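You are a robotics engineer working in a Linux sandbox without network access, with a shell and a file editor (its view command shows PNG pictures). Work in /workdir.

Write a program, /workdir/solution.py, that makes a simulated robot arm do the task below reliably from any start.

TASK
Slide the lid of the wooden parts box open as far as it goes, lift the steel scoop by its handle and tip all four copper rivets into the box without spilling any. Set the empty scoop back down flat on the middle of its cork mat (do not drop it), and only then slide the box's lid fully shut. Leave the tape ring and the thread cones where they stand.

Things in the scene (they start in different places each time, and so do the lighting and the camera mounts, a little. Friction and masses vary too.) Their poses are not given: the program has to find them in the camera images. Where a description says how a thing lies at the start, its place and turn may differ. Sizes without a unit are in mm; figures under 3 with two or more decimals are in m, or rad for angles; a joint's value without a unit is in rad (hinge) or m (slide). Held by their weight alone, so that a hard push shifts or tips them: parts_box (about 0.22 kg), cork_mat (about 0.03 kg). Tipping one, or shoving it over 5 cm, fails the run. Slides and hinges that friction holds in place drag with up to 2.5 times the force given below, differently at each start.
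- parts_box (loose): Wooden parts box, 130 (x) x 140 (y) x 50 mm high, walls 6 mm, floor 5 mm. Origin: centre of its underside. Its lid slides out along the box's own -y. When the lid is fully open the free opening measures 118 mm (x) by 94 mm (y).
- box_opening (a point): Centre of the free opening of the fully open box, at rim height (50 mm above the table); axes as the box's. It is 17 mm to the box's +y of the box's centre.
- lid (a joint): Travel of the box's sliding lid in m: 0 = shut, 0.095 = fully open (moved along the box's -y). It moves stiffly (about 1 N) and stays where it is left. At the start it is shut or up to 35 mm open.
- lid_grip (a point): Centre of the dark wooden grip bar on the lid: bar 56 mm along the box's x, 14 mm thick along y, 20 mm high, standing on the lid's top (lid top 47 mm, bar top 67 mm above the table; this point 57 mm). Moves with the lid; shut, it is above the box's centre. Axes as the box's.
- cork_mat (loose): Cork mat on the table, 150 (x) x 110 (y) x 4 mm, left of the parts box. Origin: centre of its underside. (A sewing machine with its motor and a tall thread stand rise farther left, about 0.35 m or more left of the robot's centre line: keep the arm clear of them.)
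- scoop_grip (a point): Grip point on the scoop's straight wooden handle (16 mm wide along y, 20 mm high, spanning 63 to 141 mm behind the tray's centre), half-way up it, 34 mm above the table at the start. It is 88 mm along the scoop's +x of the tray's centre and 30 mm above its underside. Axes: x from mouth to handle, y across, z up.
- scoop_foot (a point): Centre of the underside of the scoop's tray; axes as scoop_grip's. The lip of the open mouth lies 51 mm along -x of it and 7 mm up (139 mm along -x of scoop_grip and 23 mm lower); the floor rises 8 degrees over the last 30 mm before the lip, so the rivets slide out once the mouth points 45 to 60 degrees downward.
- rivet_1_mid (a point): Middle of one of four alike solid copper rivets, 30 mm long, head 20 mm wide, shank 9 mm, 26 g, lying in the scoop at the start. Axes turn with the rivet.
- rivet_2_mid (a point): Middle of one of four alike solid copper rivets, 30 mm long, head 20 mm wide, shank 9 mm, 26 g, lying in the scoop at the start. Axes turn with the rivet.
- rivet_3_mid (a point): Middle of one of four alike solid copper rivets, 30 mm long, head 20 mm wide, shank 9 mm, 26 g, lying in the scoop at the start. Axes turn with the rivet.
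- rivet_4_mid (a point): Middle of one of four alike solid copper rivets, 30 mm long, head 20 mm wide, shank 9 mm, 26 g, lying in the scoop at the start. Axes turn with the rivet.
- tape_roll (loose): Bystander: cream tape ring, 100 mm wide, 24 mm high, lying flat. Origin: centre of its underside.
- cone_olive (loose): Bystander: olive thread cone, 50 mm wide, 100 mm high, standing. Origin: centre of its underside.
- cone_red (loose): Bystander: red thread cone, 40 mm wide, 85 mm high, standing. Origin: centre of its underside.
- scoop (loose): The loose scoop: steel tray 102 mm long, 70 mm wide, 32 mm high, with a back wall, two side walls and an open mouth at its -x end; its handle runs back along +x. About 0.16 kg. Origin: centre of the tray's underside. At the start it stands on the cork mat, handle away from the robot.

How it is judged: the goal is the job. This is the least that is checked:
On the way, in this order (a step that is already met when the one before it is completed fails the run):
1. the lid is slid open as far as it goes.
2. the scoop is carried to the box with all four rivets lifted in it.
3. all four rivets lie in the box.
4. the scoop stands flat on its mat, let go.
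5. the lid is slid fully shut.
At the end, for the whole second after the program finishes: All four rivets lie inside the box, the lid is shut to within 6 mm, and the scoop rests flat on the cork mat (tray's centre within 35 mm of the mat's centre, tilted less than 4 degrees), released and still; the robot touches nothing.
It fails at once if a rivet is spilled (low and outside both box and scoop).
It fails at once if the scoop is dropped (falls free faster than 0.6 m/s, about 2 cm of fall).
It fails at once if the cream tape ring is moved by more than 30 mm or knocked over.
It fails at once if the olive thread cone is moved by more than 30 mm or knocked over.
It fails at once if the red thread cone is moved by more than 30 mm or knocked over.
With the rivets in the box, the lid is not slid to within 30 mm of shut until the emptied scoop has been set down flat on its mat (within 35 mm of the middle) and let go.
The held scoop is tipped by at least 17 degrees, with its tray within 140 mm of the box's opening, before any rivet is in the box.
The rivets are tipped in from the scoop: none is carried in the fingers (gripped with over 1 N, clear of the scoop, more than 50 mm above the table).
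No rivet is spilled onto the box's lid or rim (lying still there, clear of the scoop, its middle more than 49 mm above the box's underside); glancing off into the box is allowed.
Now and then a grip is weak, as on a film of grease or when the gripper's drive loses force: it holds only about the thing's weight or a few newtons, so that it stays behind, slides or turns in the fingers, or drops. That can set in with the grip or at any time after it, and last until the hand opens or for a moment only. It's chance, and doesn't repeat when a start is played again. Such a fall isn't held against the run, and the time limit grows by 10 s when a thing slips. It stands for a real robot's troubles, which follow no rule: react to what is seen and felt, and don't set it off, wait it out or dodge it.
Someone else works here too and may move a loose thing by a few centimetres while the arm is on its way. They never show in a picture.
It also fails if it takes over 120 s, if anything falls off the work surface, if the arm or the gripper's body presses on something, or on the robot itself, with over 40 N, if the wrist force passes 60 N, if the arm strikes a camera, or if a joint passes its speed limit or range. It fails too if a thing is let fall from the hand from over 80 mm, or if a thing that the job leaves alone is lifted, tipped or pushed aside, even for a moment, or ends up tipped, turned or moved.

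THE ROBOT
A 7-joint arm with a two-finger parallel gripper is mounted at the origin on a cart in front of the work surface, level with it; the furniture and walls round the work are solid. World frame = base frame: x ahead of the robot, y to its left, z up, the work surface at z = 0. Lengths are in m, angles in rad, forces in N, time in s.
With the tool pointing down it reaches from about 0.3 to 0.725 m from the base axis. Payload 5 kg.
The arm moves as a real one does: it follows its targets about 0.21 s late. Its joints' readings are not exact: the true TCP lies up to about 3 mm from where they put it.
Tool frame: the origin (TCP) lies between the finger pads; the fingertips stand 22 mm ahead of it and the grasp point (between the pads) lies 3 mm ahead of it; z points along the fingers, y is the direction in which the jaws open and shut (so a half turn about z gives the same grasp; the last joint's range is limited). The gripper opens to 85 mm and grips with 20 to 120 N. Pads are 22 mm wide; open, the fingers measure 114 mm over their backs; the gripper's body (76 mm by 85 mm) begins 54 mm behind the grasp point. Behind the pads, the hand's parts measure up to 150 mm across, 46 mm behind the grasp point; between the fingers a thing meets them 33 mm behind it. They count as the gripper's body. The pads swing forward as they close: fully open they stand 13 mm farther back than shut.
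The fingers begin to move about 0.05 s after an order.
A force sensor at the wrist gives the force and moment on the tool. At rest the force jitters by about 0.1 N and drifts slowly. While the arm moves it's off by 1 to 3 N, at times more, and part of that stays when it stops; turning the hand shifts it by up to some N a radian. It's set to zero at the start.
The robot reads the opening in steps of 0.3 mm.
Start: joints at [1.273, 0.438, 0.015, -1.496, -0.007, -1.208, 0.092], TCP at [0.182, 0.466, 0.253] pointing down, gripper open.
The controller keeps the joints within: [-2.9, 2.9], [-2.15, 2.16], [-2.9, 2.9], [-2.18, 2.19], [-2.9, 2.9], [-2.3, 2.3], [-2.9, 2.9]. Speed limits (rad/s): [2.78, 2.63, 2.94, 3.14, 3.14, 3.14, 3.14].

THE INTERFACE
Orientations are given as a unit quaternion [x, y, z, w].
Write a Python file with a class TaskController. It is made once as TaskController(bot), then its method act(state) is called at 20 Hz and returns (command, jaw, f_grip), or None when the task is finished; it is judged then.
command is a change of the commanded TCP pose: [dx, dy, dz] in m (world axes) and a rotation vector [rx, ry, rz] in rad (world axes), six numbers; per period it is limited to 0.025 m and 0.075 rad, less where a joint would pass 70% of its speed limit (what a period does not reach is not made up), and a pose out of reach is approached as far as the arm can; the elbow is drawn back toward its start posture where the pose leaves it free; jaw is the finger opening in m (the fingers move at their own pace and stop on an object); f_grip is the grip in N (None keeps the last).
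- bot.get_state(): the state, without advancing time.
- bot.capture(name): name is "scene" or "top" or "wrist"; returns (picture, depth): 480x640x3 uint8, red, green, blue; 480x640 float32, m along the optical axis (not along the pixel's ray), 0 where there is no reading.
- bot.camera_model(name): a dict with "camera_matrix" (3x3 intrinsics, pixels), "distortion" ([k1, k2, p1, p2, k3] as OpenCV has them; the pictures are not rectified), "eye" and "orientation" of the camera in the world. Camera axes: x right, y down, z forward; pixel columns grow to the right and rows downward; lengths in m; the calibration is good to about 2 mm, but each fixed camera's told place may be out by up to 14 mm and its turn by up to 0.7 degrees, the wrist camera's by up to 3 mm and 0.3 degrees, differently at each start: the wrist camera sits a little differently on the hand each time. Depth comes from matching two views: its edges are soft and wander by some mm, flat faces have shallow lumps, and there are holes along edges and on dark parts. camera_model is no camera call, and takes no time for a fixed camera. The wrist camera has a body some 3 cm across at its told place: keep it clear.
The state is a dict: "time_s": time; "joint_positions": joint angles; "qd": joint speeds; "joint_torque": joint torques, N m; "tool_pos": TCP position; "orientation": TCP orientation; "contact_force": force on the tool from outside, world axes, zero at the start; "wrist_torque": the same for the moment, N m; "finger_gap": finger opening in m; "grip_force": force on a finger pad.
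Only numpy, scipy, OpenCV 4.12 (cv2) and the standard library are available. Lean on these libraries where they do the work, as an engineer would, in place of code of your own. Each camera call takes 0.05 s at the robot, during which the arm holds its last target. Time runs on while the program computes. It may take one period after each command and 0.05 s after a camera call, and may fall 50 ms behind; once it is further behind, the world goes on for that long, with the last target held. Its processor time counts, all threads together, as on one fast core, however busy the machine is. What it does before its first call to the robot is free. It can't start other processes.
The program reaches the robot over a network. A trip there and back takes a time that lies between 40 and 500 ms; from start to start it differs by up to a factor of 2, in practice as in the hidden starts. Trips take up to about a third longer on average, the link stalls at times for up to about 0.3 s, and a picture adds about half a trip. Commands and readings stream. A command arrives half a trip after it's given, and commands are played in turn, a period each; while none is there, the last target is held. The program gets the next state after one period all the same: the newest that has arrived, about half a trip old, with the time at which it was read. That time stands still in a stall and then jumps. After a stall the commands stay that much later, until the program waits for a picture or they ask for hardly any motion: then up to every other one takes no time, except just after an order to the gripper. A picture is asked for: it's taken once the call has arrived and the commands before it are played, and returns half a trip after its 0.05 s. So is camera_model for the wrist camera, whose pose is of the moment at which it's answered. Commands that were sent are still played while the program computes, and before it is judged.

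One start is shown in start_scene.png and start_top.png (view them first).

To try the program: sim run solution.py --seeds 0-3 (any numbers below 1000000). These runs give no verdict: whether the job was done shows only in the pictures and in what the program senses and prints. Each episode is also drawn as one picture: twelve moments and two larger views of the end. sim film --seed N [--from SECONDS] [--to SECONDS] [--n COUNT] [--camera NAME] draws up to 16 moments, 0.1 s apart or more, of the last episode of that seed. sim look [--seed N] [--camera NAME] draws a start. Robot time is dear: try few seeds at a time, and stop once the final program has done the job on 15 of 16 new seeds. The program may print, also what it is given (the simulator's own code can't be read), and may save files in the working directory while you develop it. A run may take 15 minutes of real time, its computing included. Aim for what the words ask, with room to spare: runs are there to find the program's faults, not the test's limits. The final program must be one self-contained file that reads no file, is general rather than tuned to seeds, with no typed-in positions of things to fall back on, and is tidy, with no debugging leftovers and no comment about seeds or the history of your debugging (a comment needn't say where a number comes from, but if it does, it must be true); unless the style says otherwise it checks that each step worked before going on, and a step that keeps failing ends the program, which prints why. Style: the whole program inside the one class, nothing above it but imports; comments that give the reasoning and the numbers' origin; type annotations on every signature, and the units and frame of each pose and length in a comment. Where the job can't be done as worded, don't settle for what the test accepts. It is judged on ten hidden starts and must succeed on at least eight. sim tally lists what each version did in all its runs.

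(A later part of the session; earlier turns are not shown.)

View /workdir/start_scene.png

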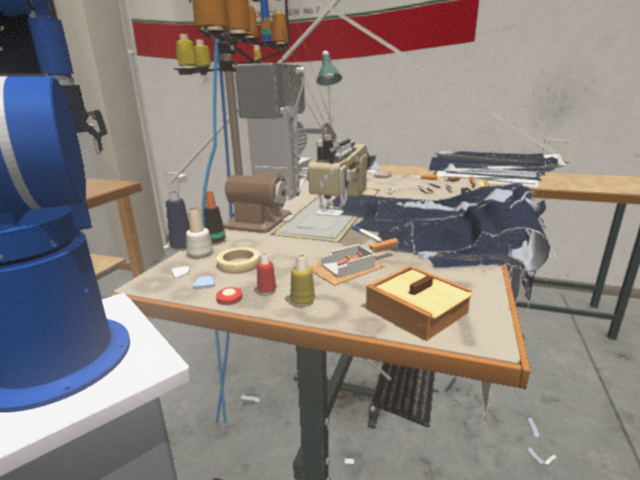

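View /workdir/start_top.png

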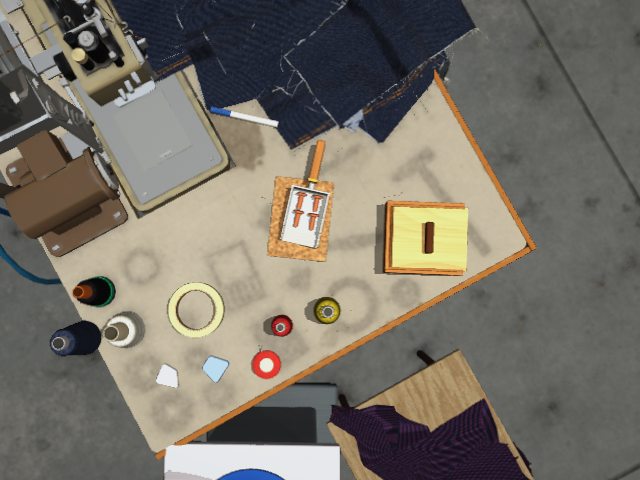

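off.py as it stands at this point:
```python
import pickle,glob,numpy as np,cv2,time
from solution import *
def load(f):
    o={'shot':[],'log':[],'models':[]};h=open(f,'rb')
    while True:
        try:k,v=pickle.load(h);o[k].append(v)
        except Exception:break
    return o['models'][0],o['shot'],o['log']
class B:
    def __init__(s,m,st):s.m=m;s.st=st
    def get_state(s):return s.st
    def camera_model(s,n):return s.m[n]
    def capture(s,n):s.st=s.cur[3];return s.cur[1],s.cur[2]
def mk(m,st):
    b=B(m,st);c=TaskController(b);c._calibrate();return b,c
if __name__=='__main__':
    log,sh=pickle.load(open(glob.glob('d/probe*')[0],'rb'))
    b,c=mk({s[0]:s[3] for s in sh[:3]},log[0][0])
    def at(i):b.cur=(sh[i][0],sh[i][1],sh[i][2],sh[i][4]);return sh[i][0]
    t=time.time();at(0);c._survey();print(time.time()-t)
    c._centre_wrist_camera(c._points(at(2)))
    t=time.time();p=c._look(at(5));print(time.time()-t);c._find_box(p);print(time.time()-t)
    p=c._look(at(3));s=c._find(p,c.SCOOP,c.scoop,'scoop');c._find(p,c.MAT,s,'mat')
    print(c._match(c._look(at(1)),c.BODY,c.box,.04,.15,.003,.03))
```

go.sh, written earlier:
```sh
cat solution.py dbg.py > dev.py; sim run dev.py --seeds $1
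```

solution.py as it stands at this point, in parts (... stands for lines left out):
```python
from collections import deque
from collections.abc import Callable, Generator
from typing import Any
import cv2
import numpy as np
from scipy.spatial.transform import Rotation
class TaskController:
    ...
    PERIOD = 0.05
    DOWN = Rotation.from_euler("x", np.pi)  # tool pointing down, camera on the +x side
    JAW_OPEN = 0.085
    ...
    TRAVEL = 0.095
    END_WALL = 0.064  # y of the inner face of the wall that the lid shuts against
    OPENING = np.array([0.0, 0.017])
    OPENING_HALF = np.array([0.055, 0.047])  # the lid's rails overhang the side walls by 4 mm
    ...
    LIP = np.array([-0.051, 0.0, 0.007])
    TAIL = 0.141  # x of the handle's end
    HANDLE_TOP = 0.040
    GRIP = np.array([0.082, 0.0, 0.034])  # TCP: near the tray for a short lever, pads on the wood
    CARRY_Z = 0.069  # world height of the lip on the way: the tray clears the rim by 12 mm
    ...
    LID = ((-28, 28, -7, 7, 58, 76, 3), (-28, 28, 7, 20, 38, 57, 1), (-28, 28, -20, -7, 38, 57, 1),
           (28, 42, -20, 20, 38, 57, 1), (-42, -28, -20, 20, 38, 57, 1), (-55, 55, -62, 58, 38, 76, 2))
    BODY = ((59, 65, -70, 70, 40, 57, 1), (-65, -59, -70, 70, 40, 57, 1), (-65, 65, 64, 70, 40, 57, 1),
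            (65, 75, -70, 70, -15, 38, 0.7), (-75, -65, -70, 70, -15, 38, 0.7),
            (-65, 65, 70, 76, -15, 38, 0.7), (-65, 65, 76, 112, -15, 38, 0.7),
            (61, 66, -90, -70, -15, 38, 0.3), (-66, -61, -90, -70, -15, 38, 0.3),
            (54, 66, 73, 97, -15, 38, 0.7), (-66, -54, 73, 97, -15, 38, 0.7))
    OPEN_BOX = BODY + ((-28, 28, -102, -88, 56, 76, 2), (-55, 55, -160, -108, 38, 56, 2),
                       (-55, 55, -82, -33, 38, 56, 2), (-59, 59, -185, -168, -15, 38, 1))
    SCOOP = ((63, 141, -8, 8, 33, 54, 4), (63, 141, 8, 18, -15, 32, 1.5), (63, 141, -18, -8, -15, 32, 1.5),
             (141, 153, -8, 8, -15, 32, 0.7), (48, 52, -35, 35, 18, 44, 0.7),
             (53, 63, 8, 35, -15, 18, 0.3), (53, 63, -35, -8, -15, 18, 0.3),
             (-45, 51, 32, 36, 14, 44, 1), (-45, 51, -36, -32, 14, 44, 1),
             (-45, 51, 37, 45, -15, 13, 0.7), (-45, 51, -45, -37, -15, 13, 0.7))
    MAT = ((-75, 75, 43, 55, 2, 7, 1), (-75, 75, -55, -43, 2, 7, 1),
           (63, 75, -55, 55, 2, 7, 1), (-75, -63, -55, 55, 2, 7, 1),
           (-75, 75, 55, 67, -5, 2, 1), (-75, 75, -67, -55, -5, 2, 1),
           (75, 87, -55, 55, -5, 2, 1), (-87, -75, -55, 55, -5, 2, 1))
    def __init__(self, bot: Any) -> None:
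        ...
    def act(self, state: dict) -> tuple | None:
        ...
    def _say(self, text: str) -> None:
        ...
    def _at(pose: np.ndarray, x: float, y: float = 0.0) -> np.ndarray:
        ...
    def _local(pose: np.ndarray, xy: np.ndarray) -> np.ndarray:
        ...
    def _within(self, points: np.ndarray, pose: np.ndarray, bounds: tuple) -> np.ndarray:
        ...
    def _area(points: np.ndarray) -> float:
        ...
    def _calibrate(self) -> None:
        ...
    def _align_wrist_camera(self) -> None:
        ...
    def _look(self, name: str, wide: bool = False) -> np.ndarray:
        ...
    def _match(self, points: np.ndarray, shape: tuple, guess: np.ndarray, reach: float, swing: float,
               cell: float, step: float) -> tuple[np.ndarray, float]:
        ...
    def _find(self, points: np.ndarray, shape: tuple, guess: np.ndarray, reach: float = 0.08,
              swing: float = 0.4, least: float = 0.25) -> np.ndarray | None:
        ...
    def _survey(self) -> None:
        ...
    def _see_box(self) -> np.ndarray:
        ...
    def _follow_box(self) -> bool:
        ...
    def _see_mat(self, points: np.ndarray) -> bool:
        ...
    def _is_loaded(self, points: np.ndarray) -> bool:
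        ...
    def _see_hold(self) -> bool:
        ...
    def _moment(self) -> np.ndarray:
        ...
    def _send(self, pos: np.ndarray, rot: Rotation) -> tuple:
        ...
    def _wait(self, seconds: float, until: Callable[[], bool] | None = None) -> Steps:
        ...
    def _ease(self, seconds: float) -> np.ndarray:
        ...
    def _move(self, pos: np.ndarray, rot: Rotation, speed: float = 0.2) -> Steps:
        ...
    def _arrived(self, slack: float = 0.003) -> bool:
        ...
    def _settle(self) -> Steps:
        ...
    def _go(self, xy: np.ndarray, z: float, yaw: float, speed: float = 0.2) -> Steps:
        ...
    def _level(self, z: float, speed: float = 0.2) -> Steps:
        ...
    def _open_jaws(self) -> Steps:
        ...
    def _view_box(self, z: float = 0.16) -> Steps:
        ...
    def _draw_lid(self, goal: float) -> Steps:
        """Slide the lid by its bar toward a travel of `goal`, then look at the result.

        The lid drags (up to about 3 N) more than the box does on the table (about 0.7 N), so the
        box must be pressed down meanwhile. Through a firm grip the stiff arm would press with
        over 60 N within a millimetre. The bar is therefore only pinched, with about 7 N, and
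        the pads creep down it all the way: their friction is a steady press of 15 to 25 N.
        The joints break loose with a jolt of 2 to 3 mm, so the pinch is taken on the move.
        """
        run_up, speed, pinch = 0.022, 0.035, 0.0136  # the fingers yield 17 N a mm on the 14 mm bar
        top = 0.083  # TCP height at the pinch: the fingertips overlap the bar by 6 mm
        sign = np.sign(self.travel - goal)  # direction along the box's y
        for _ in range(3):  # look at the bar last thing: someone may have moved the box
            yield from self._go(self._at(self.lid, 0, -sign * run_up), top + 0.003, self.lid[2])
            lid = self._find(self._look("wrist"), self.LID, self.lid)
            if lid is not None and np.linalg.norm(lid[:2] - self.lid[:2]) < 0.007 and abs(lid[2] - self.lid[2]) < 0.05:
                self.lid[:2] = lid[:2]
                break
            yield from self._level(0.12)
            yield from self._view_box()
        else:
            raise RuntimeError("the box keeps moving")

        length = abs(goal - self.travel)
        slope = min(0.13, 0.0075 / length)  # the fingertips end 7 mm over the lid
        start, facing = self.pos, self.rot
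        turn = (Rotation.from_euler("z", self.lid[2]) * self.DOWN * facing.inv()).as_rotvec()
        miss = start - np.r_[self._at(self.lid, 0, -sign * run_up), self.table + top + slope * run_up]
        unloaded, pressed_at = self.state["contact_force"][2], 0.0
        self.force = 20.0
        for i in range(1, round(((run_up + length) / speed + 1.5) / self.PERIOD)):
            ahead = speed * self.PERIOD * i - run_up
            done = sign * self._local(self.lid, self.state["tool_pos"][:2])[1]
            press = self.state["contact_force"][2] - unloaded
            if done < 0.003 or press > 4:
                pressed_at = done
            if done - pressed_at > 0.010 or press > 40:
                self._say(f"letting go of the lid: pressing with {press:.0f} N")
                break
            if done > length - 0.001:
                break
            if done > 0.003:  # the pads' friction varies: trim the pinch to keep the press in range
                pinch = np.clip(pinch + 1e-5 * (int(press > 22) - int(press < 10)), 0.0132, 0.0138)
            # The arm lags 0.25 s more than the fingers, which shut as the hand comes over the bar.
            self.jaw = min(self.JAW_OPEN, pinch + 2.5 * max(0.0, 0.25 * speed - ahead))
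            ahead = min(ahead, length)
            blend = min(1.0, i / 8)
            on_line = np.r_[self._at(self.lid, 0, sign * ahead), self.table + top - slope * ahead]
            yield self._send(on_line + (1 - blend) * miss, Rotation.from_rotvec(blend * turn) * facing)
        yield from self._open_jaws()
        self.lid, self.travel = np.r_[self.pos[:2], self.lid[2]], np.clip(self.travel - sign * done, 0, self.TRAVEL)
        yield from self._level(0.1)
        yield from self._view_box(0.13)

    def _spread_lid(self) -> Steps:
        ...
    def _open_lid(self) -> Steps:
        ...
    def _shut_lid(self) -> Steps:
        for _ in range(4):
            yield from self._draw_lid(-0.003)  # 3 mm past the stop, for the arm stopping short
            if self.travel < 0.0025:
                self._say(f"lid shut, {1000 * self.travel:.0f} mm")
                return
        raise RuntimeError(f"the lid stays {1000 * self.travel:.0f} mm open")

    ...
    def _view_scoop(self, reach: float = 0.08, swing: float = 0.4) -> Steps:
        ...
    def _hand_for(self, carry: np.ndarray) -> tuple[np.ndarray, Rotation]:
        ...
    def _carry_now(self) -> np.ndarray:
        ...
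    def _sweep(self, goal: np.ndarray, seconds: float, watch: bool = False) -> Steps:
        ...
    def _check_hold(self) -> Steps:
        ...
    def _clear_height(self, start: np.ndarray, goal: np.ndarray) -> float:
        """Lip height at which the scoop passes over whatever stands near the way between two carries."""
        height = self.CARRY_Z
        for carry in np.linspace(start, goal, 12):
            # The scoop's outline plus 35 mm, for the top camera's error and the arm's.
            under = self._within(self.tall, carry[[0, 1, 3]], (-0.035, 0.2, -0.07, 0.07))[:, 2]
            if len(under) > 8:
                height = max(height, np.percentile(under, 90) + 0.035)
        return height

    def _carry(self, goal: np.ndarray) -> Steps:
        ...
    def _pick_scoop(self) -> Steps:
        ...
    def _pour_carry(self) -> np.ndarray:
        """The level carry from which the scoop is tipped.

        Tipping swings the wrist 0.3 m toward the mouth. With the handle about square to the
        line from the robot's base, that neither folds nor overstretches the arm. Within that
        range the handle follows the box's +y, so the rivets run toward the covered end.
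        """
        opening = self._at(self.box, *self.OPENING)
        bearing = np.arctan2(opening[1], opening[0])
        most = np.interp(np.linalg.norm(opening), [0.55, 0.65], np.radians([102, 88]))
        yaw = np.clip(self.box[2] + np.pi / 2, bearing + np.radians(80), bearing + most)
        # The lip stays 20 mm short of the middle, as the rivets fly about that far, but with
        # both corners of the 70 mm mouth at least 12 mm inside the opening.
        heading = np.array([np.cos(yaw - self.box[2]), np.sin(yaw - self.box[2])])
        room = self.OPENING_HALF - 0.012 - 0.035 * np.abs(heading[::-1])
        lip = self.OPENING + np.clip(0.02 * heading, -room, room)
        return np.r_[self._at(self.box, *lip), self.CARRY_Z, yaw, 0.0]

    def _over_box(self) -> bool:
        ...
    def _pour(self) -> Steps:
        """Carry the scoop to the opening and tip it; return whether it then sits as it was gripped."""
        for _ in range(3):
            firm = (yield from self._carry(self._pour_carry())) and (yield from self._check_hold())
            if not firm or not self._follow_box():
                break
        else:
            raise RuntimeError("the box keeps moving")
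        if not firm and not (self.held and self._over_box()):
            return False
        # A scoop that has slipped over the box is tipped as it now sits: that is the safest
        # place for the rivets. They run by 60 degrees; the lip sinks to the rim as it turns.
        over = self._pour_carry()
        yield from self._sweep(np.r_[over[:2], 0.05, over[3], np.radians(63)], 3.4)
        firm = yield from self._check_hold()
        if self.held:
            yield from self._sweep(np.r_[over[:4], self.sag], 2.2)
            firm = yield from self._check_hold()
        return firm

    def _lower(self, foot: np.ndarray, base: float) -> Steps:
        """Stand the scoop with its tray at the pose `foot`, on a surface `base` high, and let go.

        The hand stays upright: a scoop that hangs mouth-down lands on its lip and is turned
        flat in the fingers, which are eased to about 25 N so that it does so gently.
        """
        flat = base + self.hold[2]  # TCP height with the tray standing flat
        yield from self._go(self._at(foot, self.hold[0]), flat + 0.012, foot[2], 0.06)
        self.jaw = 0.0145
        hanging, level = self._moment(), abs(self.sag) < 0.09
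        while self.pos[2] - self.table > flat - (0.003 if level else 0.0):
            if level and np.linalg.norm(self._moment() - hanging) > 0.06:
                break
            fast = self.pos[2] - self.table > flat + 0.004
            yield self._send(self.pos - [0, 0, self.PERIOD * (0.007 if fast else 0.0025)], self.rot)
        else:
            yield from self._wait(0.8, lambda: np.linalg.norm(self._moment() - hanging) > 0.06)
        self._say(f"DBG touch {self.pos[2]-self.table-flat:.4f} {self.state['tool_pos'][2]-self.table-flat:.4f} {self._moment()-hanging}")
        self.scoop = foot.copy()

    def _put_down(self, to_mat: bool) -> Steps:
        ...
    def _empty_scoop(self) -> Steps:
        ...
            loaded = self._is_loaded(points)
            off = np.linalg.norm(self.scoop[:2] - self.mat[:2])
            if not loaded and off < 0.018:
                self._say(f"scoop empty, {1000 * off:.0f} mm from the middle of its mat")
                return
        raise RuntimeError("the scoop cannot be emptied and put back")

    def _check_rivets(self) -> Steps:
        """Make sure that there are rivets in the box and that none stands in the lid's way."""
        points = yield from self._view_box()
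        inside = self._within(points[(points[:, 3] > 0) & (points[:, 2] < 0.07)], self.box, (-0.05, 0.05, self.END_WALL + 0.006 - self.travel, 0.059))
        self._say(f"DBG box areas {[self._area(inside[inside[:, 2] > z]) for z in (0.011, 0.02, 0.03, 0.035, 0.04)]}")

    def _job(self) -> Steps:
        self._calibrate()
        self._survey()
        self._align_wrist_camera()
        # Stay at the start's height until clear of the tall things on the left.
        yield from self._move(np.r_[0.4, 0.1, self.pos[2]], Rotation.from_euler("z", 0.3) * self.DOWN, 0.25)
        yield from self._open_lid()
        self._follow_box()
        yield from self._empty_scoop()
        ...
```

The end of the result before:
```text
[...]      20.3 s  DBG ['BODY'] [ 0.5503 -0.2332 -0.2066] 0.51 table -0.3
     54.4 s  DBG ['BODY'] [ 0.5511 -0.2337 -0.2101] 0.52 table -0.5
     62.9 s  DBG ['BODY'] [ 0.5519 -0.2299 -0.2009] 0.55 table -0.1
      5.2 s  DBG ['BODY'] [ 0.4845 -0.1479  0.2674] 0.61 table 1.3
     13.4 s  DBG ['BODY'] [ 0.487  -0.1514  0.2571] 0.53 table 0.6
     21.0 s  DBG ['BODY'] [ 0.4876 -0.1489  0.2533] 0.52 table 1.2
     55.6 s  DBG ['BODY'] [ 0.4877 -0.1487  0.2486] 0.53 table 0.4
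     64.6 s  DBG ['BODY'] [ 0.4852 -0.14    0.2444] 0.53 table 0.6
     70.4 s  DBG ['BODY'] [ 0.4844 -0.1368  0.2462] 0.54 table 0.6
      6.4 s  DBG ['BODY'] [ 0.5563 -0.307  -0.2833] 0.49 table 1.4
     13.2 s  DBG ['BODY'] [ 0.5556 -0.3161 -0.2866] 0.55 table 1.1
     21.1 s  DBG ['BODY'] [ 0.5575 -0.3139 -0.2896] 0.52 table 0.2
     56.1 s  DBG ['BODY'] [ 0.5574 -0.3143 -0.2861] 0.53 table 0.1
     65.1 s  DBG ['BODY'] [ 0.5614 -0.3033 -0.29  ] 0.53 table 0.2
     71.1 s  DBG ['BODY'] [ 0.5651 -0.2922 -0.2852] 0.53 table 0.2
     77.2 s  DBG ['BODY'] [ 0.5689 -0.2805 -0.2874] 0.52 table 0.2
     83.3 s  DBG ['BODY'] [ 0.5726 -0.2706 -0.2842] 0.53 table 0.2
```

```bash
cd /workdir; cat > rv.py <<'E'
import sys,re
from off import *
txt=open(sys.argv[1]).read();I=[]
for blk in txt.split('\nseed ')[0:]:
    f=re.search(r'd/r_\d+.pk',blk);t=re.search(r'([\d.]+) s  DBG box areas',blk)
    if not(f and t):continue
    m,sh,log=load(f[0]);im=min(sh,key=lambda s:abs(s[3]['time_s']-float(t[1])))[1][...,::-1][60:340,140:560].copy()
    cv2.putText(im,re.search(r'\d+',blk)[0],(5,25),0,.9,(255,255,255),2);I.append(im)
while len(I)%4:I.append(I[0]*0)
cv2.imwrite('m.png',np.vstack([np.hstack(I[i:i+4]) for i in range(0,len(I),4)]))
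E
python3 rv.py out.txt
```

View /workdir/m.png

View /workdir/pics/film_14_10.png

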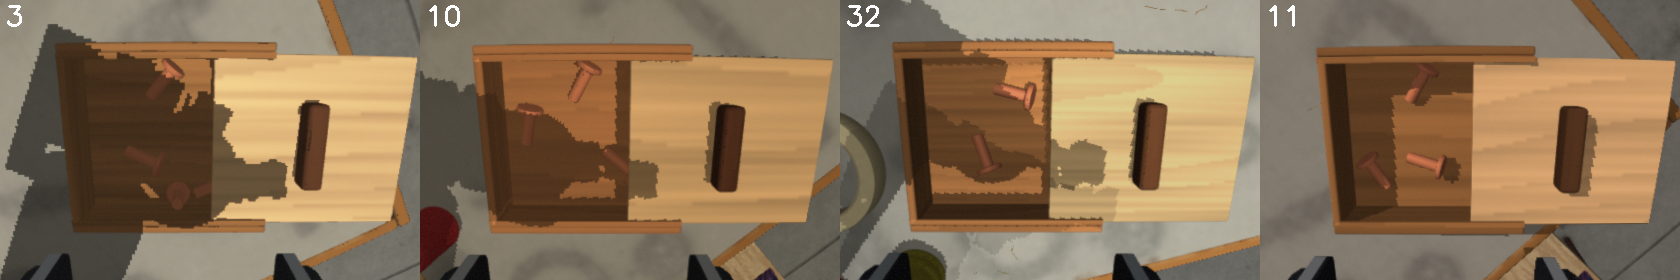

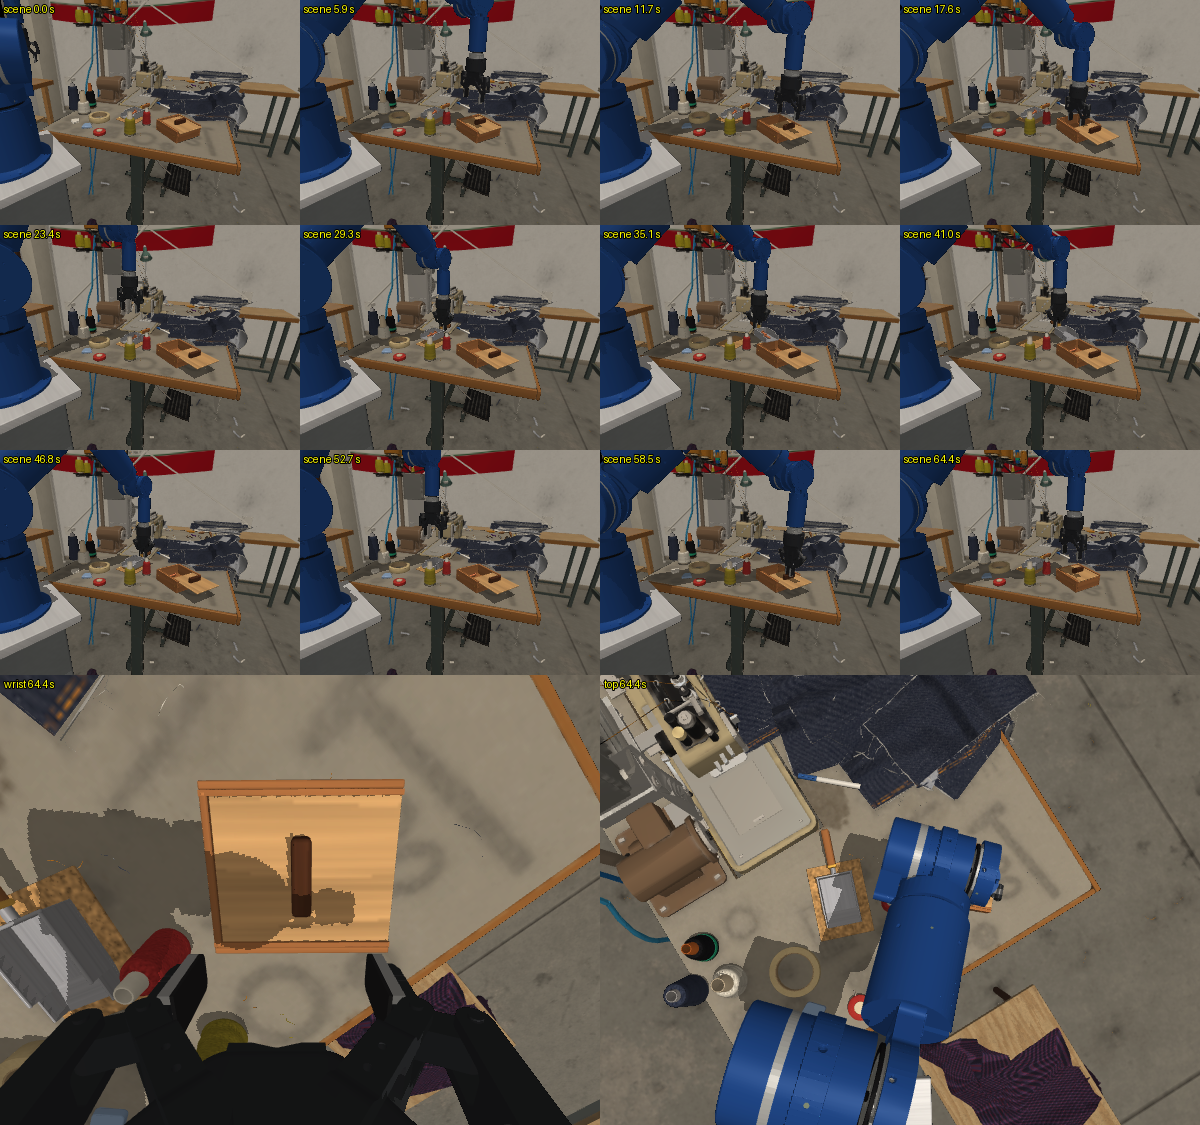

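```bash
cd /workdir; cat > ed.py <<'E'
s=open('solution.py').read()
def rep(a,b):
    global s
    assert s.count(a)==1,(s.count(a),a)
    s=s.replace(a,b)
def cut(a,b,new):
    global s
    i=s.index(a);j=s.index(b,i) if b else len(s);s=s[:i]+new+s[j:]
def save():open('solution.py','w').write(s)
E
cat > e1.py <<'E'
exec(open('ed.py').read())
rep("slope = min(0.13, 0.0075 / length)  # the fingertips end 7 mm over the lid","slope = min(0.1, 0.0065 / length)  # the fingertips end some 6 mm over the lid")
rep("""            on_line = np.r_[self._at(self.lid, 0, sign * ahead), self.table + top - slope * ahead]
""","""            dip = np.interp(ahead, [-0.002, 0.003], [0.0, 0.002])  # the moving arm yields 6 N a mm
            on_line = np.r_[self._at(self.lid, 0, sign * ahead), self.table + top - slope * ahead - dip]
""")
rep("done > length - 0.001","done > length - 0.003")
rep("""self._draw_lid(-0.003)  # 3 mm past the stop, for the arm stopping short""","""self._draw_lid(-0.008)  # the box comes along 4 to 8 mm before the press builds""")
rep("np.percentile(under, 90) + 0.035","np.percentile(under, 98) + 0.035")
rep("""        return np.r_[self._at(self.box, *lip), self.CARRY_Z, yaw, 0.0]
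""","""        over = np.r_[self._at(self.box, *lip), self.CARRY_Z, yaw, 0.0]
        over[2] = self._clear_height(over, over)
        return over
""")
cut("        over = self._pour_carry()\n        yield from self._sweep(np.r_[over[:2], 0.05","    def _lower(",'''        over = self._pour_carry()
        halfway = np.r_[over[:2], 0.054, over[3], np.radians(38)]
        yield from self._sweep(halfway, 1.9)
        yield from self._sweep(np.r_[over[:2], 0.05, over[3], np.radians(63)], 1.8)
        firm = yield from self._check_hold()
        if self.held:
            yield from self._sweep(halfway, 0.9)
            yield from self._sweep(np.r_[over[:4], self.sag], 1.4)
            firm = yield from self._check_hold()
        return firm

''')
cut("        hanging, level =","        self._say(f\"DBG touch",'''        hanging = self._moment()
        while (gap := self.pos[2] - self.table - flat) > -0.007:
            if gap < 0 and np.linalg.norm(self._moment() - hanging) > 0.06:  # its weight is off the hand
                break
            yield self._send(self.pos - [0, 0, self.PERIOD * (0.008 if gap > 0.002 else 0.0025)], self.rot)
''')
cut("    def _check_rivets(","    def _job(",'''    def _check_rivets(self) -> Steps:
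        """Make sure that the rivets are in the box and that none stands in the lid's way."""
        yield from self._go(self._at(self.box, -0.045, 0.15), 0.16, self.box[2])  # from here it sees under the lid
        points = np.vstack([self._look("wrist"), (yield from self._view_box())])
        inside = self._within(points[(points[:, 3] > 0) & (points[:, 2] < 0.06)], self.box, (-0.052, 0.052, -0.058, 0.059))
        lid = (inside[:, 1] < self.END_WALL + 0.005 - self.travel) & (inside[:, 2] > 0.036)
        inside = inside[~lid]
        self._say(f"DBG box areas {[self._area(inside[inside[:, 2] > z]) for z in (0.011, 0.02, 0.03, 0.035, 0.04)]}")

''')
save()
E
python3 e1.py; cat > rv.py <<'E'
import sys,re
from off import *
txt=open(sys.argv[1]).read();I=[]
for blk in txt.split('\nseed ')[0:]:
    f=re.search(r'd/r_\d+.pk',blk);t=re.search(r'([\d.]+) s  (DBG box areas|rivets in)',blk)
    if not(f and t):continue
    m,sh,log=load(f[0]);k=int(np.argmin([abs(s[3]['time_s']-float(t[1])) for s in sh]))
    im=np.hstack([sh[k-1][1][70:290,390:640],sh[k][1][70:290,180:410]])[...,::-1]
    im=(255*(im/255)**.65).astype('u1').copy()
    cv2.putText(im,re.search(r'\d+',blk)[0],(5,25),0,.9,(255,255,255),2);I.append(im)
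while len(I)%4:I.append(I[0]*0)
cv2.imwrite('m.png',np.vstack([np.hstack(I[i:i+4]) for i in range(0,len(I),4)]))
E
sh go.sh 11,41-47 > out.txt; grep -v "'LID'\|'MAT'\|'SCOOP'\|DBG cam\|DBG side\|DBG carry\|printed\|drawn" out.txt; python3 rv.py out.txt
```

View /workdir/m.png

```text
seed 11: ran (68.25 s, 1.18 s of it while the program computed)
  peaks (forces smoothed over 0.04 s; joint_speed as a share of its limit): {'wrist_N': 23.82, 'joint_speed': 0.29}
      0.6 s  DBG survey [ 0.539 -0.335 -0.3  ] 0.90 [ 0.572 -0.028 -0.15 ] 0.65
    d/r_1799226259553.pk
      6.5 s  DBG ['BODY'] [ 0.5566 -0.3067 -0.2777] 0.49 table 1.0
      6.5 s  DBG travel 31.1
     13.1 s  DBG ['BODY'] [ 0.5564 -0.3139 -0.271 ] 0.53 table 0.7
     13.1 s  DBG travel 57.5
     18.3 s  DBG spread True 0.06967999999999999
     21.0 s  DBG ['BODY'] [ 0.5584 -0.3117 -0.2744] 0.52 table 0.1
     21.0 s  DBG travel 95.0
     21.0 s  lid open, 95 mm
     30.4 s  DBG hold [0.0833 0.     0.0354] sag -0.4 M [-0.02  0.14  0.  ] gap 14.6 78
     34.7 s  DBG hold [0.0833 0.     0.0354] sag -0.4 M [0.01 0.12 0.01] gap 14.6 78
     39.9 s  DBG hold [0.0834 0.     0.0354] sag 0.2 M [ 0.   -0.79 -0.01] gap 14.6 81
     43.2 s  DBG hold [0.0835 0.     0.0354] sag 0.3 M [ 0.    0.08 -0.  ] gap 14.6 81
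     49.6 s  DBG touch -0.0009 0.0012 [-0.02209068 -0.06001372 -0.00746189]
     53.1 s  DBG load 0.0 base 3.8
     53.1 s  scoop empty, 1 mm from the middle of its mat
     57.7 s  DBG ['BODY'] [ 0.5584 -0.3122 -0.2748] 0.53 table 0.1
     57.7 s  DBG travel 95.2
     57.7 s  DBG box areas [1168.0, 288.0, 0.0, 0.0, 0.0]
     66.8 s  DBG ['BODY'] [ 0.5612 -0.3062 -0.2706] 0.55 table 0.2
     66.8 s  DBG travel 0.6
     66.8 s  lid shut, 1 mm
seed 41: ran (67.03 s, 1.27 s of it while the program computed)
  peaks (forces smoothed over 0.04 s; joint_speed as a share of its limit): {'wrist_N': 20.59, 'joint_speed': 0.28}; upsets: ['parts_box was moved 15 mm at 4.2 s']
      0.6 s  DBG survey [ 0.537 -0.186  0.3  ] 0.90 [ 0.549  0.053 -0.075] 0.63
    d/r_1799226260927.pk
      5.9 s  DBG ['BODY'] [ 0.5468 -0.1983  0.1966] 0.59 table 1.2
      5.9 s  DBG travel 10.8
     13.1 s  DBG ['BODY'] [ 0.549  -0.2013  0.1959] 0.52 table 0.6
     13.1 s  DBG travel 61.4
     18.1 s  DBG spread True 0.06993999999999999
     20.8 s  DBG ['BODY'] [ 0.5484 -0.199   0.1907] 0.52 table 0.5
     20.8 s  DBG travel 95.4
     20.8 s  lid open, 95 mm
     29.7 s  DBG hold [0.0826 0.     0.0345] sag -0.6 M [0.01 0.17 0.02] gap 14.6 78
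     34.3 s  DBG hold [0.0825 0.     0.0345] sag -0.6 M [0.01 0.13 0.01] gap 14.6 78
     39.3 s  DBG hold [0.0826 0.     0.0345] sag 0.1 M [ 0.01 -0.86  0.01] gap 14.6 82
     42.7 s  DBG hold [0.0826 0.     0.0346] sag 0.3 M [-0.    0.08 -0.01] gap 14.6 82
     49.3 s  DBG touch -0.0006 0.0018 [-0.01259994 -0.07379059  0.01404056]
     52.5 s  DBG load 0.0 base 3.6
     52.5 s  scoop empty, 0 mm from the middle of its mat
     56.7 s  DBG ['BODY'] [ 0.5488 -0.1995  0.1877] 0.51 table 0.5
     56.7 s  DBG travel 95.2
     56.7 s  DBG box areas [1308.0, 352.0, 0.0, 0.0, 0.0]
     65.5 s  DBG ['BODY'] [ 0.5492 -0.1931  0.1934] 0.55 table 0.5
     65.5 s  DBG travel 0.5
     65.5 s  lid shut, 0 mm
seed 42: ran (64.0 s, 1.24 s of it while the program computed)
  peaks (forces smoothed over 0.04 s; joint_speed as a share of its limit): {'wrist_N': 24.48, 'joint_speed': 0.25}
      0.5 s  DBG survey [ 0.606 -0.305  0.   ] 0.89 [ 0.543 -0.014  0.225] 0.65
    d/r_1799226260600.pk
      5.8 s  DBG ['BODY'] [ 0.5997 -0.2922  0.1165] 0.53 table -0.7
      5.8 s  DBG travel 5.9
     13.1 s  DBG ['BODY'] [ 0.6003 -0.294   0.1189] 0.50 table 0.2
     13.1 s  DBG travel 63.2
     17.9 s  DBG spread True 0.06967999999999999
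     20.5 s  DBG ['BODY'] [ 0.5994 -0.2915  0.1129] 0.52 table -0.2
     20.5 s  DBG travel 95.4
     20.5 s  lid open, 95 mm
     28.7 s  DBG hold [0.083  0.     0.0346] sag -0.3 M [-0.    0.16  0.07] gap 14.6 78
     32.9 s  DBG hold [0.0829 0.     0.0347] sag -0.2 M [-0.02  0.17  0.01] gap 14.6 78
     37.7 s  DBG hold [0.083  0.     0.0346] sag 0.5 M [ 0.05 -0.92 -0.11] gap 14.6 81
     41.0 s  DBG hold [0.083  0.     0.0348] sag 0.7 M [0.01 0.1  0.01] gap 14.6 81
     46.9 s  DBG touch -0.0000 0.0019 [-0.00147832 -0.07329806  0.00350039]
     50.1 s  DBG load 0.0 base 4.0
     50.1 s  scoop empty, 1 mm from the middle of its mat
     54.0 s  DBG ['BODY'] [ 0.5993 -0.2924  0.1146] 0.52 table -0.2
     54.0 s  DBG travel 95.2
     54.0 s  DBG box areas [884.0, 144.0, 0.0, 0.0, 0.0]
     62.5 s  DBG ['BODY'] [ 0.5991 -0.2874  0.1283] 0.55 table -0.1
     62.5 s  DBG travel 0.5
     62.5 s  lid shut, 0 mm
seed 43: ran (87.18 s, 1.64 s of it while the program computed)
  peaks (forces smoothed over 0.04 s; joint_speed as a share of its limit): {'wrist_N': 20.72, 'joint_speed': 0.4}
      0.8 s  DBG survey [ 0.597 -0.319  0.2  ] 0.92 [ 0.596 -0.047  0.   ] 0.67
    d/r_1799226261239.pk
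      6.9 s  DBG ['BODY'] [ 0.5959 -0.3197  0.2038] 0.56 table 1.7
      6.9 s  DBG travel 5.2
     15.0 s  DBG ['BODY'] [ 0.5998 -0.3285  0.1966] 0.53 table 2.0
     15.0 s  DBG travel 55.5
     20.4 s  DBG spread True 0.06993999999999999
     23.4 s  DBG ['BODY'] [ 0.5975 -0.3272  0.1971] 0.51 table 1.5
     23.4 s  DBG travel 94.6
     23.4 s  lid open, 95 mm
     33.1 s  DBG hold [0.0827 0.     0.0357] sag 3.0 M [ 0.05  0.12 -0.04] gap 14.6 80
     35.7 s  DBG sweep cut [ 0.04  0.14 -0.07] [ 0.02  0.24 -0.04] 0.014559999999999998
     37.2 s  DBG hold [0.0826 0.     0.0357] sag 3.1 M [ 0.02  0.19 -0.02] gap 14.6 80
     39.2 s  DBG hold [0.0826 0.     0.0357] sag 3.1 M [-0.01  0.2   0.01] gap 14.6 80
     44.7 s  DBG hold [0.0827 0.     0.0357] sag 3.4 M [ 0.   -0.85  0.02] gap 14.6 83
     48.3 s  DBG hold [0.0826 0.     0.0358] sag 3.5 M [ 0.01  0.06 -0.01] gap 14.6 83
     54.4 s  DBG touch -0.0000 0.0047 [ 0.0603801  -0.59277629  0.08718704]
     58.0 s  DBG load 0.0 base 3.7
     58.0 s  scoop empty, 4 mm from the middle of its mat
     62.8 s  DBG ['BODY'] [ 0.5979 -0.3267  0.1961] 0.52 table 1.1
     62.8 s  DBG travel 94.6
     62.8 s  DBG box areas [1084.0, 260.0, 0.0, 0.0, 0.0]
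     72.8 s  DBG ['BODY'] [ 0.5984 -0.3169  0.2036] 0.54 table 1.0
     72.8 s  DBG travel 4.1
     79.2 s  DBG ['BODY'] [ 0.5965 -0.3064  0.206 ] 0.54 table 0.9
     79.2 s  DBG travel 2.6
     85.6 s  DBG ['BODY'] [ 0.595  -0.299   0.2113] 0.55 table 0.9
     85.6 s  DBG travel -0.1
     85.6 s  lid shut, -0 mm
seed 44: ran (76.06 s, 1.52 s of it while the program computed)
  peaks (forces smoothed over 0.04 s; joint_speed as a share of its limit): {'wrist_N': 25.34, 'joint_speed': 0.29}
      0.5 s  DBG survey [ 0.518 -0.283  0.2  ] 0.88 [ 0.534  0.033 -0.075] 0.65
    d/r_1799226397988.pk
      5.8 s  DBG ['BODY'] [ 0.4922 -0.2606  0.2686] 0.50 table 0.8
      5.8 s  DBG travel 25.0
     12.2 s  DBG ['BODY'] [ 0.4948 -0.2641  0.2691] 0.51 table -0.0
     12.2 s  DBG travel 61.2
     16.9 s  DBG spread True 0.06916
     19.4 s  DBG ['BODY'] [ 0.4942 -0.263   0.2766] 0.52 table -0.1
     19.4 s  DBG travel 95.2
     19.4 s  lid open, 95 mm
     27.8 s  DBG hold [0.0828 0.     0.0341] sag -0.6 M [-0.01  0.15  0.03] gap 14.6 78
     28.0 s  DBG sweep cut [-0.01  0.15  0.03] [-0.04 -0.06  0.05] 0.01534
     28.4 s  DBG hold [0.0827 0.     0.0395] sag 8.0 M [-0.02  0.11  0.04] gap 14.3 80
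     28.4 s  the scoop has slipped
     31.3 s  DBG touch -0.0000 0.0044 [ 0.03056644  0.45696446 -0.01403774]
     34.2 s  DBG load 1300.0 base 3.9
     39.6 s  DBG hold [0.0828 0.     0.0345] sag -0.7 M [-0.    0.16  0.05] gap 14.6 78
     44.0 s  DBG hold [0.0827 0.     0.0346] sag -0.5 M [-0.    0.14 -0.03] gap 14.6 78
     48.8 s  DBG hold [0.083  0.     0.0346] sag 0.5 M [ 0.1  -0.84 -0.02] gap 14.6 85
     52.0 s  DBG hold [0.0829 0.     0.0347] sag 0.7 M [ 0.    0.08 -0.  ] gap 14.6 85
     58.6 s  DBG touch -0.0004 0.0027 [-0.04187741 -0.10472191  0.00322109]
     61.7 s  DBG load 0.0 base 3.9
     61.7 s  scoop empty, 0 mm from the middle of its mat
     66.2 s  DBG ['BODY'] [ 0.494  -0.2633  0.2707] 0.53 table -0.1
     66.2 s  DBG travel 95.2
     66.2 s  DBG box areas [1304.0, 328.0, 0.0, 0.0, 0.0]
     74.6 s  DBG ['BODY'] [ 0.493  -0.256   0.2727] 0.55 table 0.0
     74.6 s  DBG travel 1.2
     74.6 s  lid shut, 1 mm
seed 45: ran (65.38 s, 1.37 s of it while the program computed)
  peaks (forces smoothed over 0.04 s; joint_speed as a share of its limit): {'wrist_N': 25.55, 'joint_speed': 0.28}
      0.6 s  DBG survey [ 0.576 -0.213  0.1  ] 0.89 [0.581 0.059 0.15 ] 0.65
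    d/r_1799226398842.pk
      5.5 s  DBG ['BODY'] [ 0.5602 -0.1991  0.1863] 0.53 table 0.8
      5.5 s  DBG travel 3.9
     13.0 s  DBG ['BODY'] [ 0.5614 -0.2022  0.1855] 0.52 table 0.4
     13.0 s  DBG travel 61.8
     18.0 s  DBG spread True 0.06942
     20.8 s  DBG ['BODY'] [ 0.5616 -0.2008  0.1827] 0.52 table 0.8
     20.8 s  DBG travel 94.5
     20.8 s  lid open, 94 mm
     29.3 s  DBG hold [0.0826 0.     0.0345] sag -0.3 M [ 0.01  0.18 -0.01] gap 14.6 78
     33.5 s  DBG hold [0.0826 0.     0.0344] sag -0.3 M [-0.    0.16  0.01] gap 14.6 78
     38.4 s  DBG hold [0.0826 0.     0.0345] sag 0.7 M [ 0.06 -0.87 -0.  ] gap 14.6 82
     41.6 s  DBG hold [0.0825 0.     0.0345] sag 0.8 M [0.   0.11 0.01] gap 14.6 82
     48.0 s  DBG touch -0.0008 0.0023 [-0.02178037 -0.07416945 -0.01226679]
     51.1 s  DBG load 0.0 base 3.7
     51.1 s  scoop empty, 1 mm from the middle of its mat
     55.1 s  DBG ['BODY'] [ 0.5613 -0.2004  0.1891] 0.51 table 0.4
     55.1 s  DBG travel 95.0
     55.1 s  DBG box areas [1224.0, 284.0, 0.0, 0.0, 0.0]
     63.9 s  DBG ['BODY'] [ 0.5599 -0.1942  0.1932] 0.55 table 0.5
     63.9 s  DBG travel 1.3
     63.9 s  lid shut, 1 mm
seed 46: ran (67.98 s, 1.38 s of it while the program computed)
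  peaks (forces smoothed over 0.04 s; joint_speed as a share of its limit): {'wrist_N': 22.49, 'joint_speed': 0.26}
      0.7 s  DBG survey [ 0.578 -0.256 -0.1  ] 0.90 [ 0.586 -0.028 -0.075] 0.67
    d/r_1799226400852.pk
      6.1 s  DBG ['BODY'] [ 0.5709 -0.2141 -0.0444] 0.46 table 1.4
      6.1 s  DBG travel 33.9
     13.1 s  DBG ['BODY'] [ 0.5726 -0.2172 -0.0423] 0.52 table 0.6
     13.1 s  DBG travel 61.9
     18.1 s  DBG spread True 0.06967999999999999
     20.9 s  DBG ['BODY'] [ 0.5745 -0.2136 -0.0467] 0.51 table -0.0
     20.9 s  DBG travel 95.4
     20.9 s  lid open, 95 mm
     29.9 s  DBG hold [0.0832 0.     0.0343] sag -0.0 M [ 0.01  0.15 -0.01] gap 14.6 78
     34.6 s  DBG hold [0.0833 0.     0.0343] sag 0.0 M [-0.    0.14 -0.01] gap 14.6 78
     39.7 s  DBG hold [0.0833 0.     0.0343] sag 1.2 M [-0.   -0.86  0.01] gap 14.6 84
     43.3 s  DBG hold [0.0832 0.     0.0343] sag 1.3 M [ 0.01  0.09 -0.  ] gap 14.6 84
     49.9 s  DBG touch -0.0003 0.0033 [-0.03354744 -0.05276987  0.01134425]
     53.4 s  DBG load 0.0 base 3.9
     53.4 s  scoop empty, 1 mm from the middle of its mat
     57.4 s  DBG ['BODY'] [ 0.5741 -0.2145 -0.0458] 0.51 table 0.0
     57.4 s  DBG travel 95.4
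     57.4 s  DBG box areas [1428.0, 380.0, 0.0, 0.0, 0.0]
     66.5 s  DBG ['BODY'] [ 0.5754 -0.2078 -0.036 ] 0.54 table 0.2
     66.5 s  DBG travel 1.4
     66.5 s  lid shut, 1 mm
seed 47: ran (70.99 s, 1.28 s of it while the program computed)
  peaks (forces smoothed over 0.04 s; joint_speed as a share of its limit): {'wrist_N': 26.83, 'joint_speed': 0.29}
      0.7 s  DBG survey [ 0.555 -0.298  0.2  ] 0.90 [ 0.592 -0.026  0.   ] 0.61
    d/r_1799226452220.pk
      6.3 s  DBG ['BODY'] [ 0.5404 -0.2982  0.2012] 0.56 table 0.7
      6.3 s  DBG travel 12.0
     13.7 s  DBG ['BODY'] [ 0.5432 -0.3023  0.2032] 0.51 table 1.0
     13.7 s  DBG travel 62.1
     18.8 s  DBG spread True 0.06993999999999999
     21.5 s  DBG ['BODY'] [ 0.5415 -0.3003  0.2031] 0.53 table 0.0
     21.5 s  DBG travel 95.3
     21.5 s  lid open, 95 mm
     30.6 s  DBG hold [0.0828 0.     0.0339] sag -0.5 M [0.07 0.1  0.01] gap 14.6 78
     33.0 s  DBG sweep cut [0.11 0.09 0.04] [0.06 0.15 0.01] 0.014559999999999998
     34.4 s  DBG hold [0.0827 0.     0.034 ] sag -0.4 M [ 0.02  0.15 -0.01] gap 14.6 78
     36.3 s  DBG hold [0.0828 0.     0.034 ] sag -0.4 M [ 0.    0.17 -0.  ] gap 14.6 78
     41.5 s  DBG hold [0.0827 0.     0.034 ] sag 0.3 M [ 0.04 -0.95  0.06] gap 14.6 83
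     45.0 s  DBG hold [0.0828 0.     0.034 ] sag 0.3 M [ 0.02  0.1  -0.01] gap 14.6 83
     47.1 s  DBG sweep cut [ 0.02  0.1  -0.01] [0.09 0.04 0.  ] 0.014559999999999998
     48.6 s  DBG hold [0.0829 0.     0.0341] sag 0.4 M [0.07 0.03 0.01] gap 14.6 83
     52.3 s  DBG touch -0.0000 0.0019 [-0.01458572 -0.1261212   0.01044036]
     55.5 s  DBG load 0.0 base 4.1
     55.5 s  scoop empty, 1 mm from the middle of its mat
     60.0 s  DBG ['BODY'] [ 0.5413 -0.3004  0.2059] 0.53 table 0.0
     60.0 s  DBG travel 95.4
     60.0 s  DBG box areas [1172.0, 312.0, 0.0, 0.0, 0.0]
     69.5 s  DBG ['BODY'] [ 0.5402 -0.2945  0.2106] 0.56 table 0.2
     69.5 s  DBG travel 0.5
     69.5 s  lid shut, 1 mm
8 run
```

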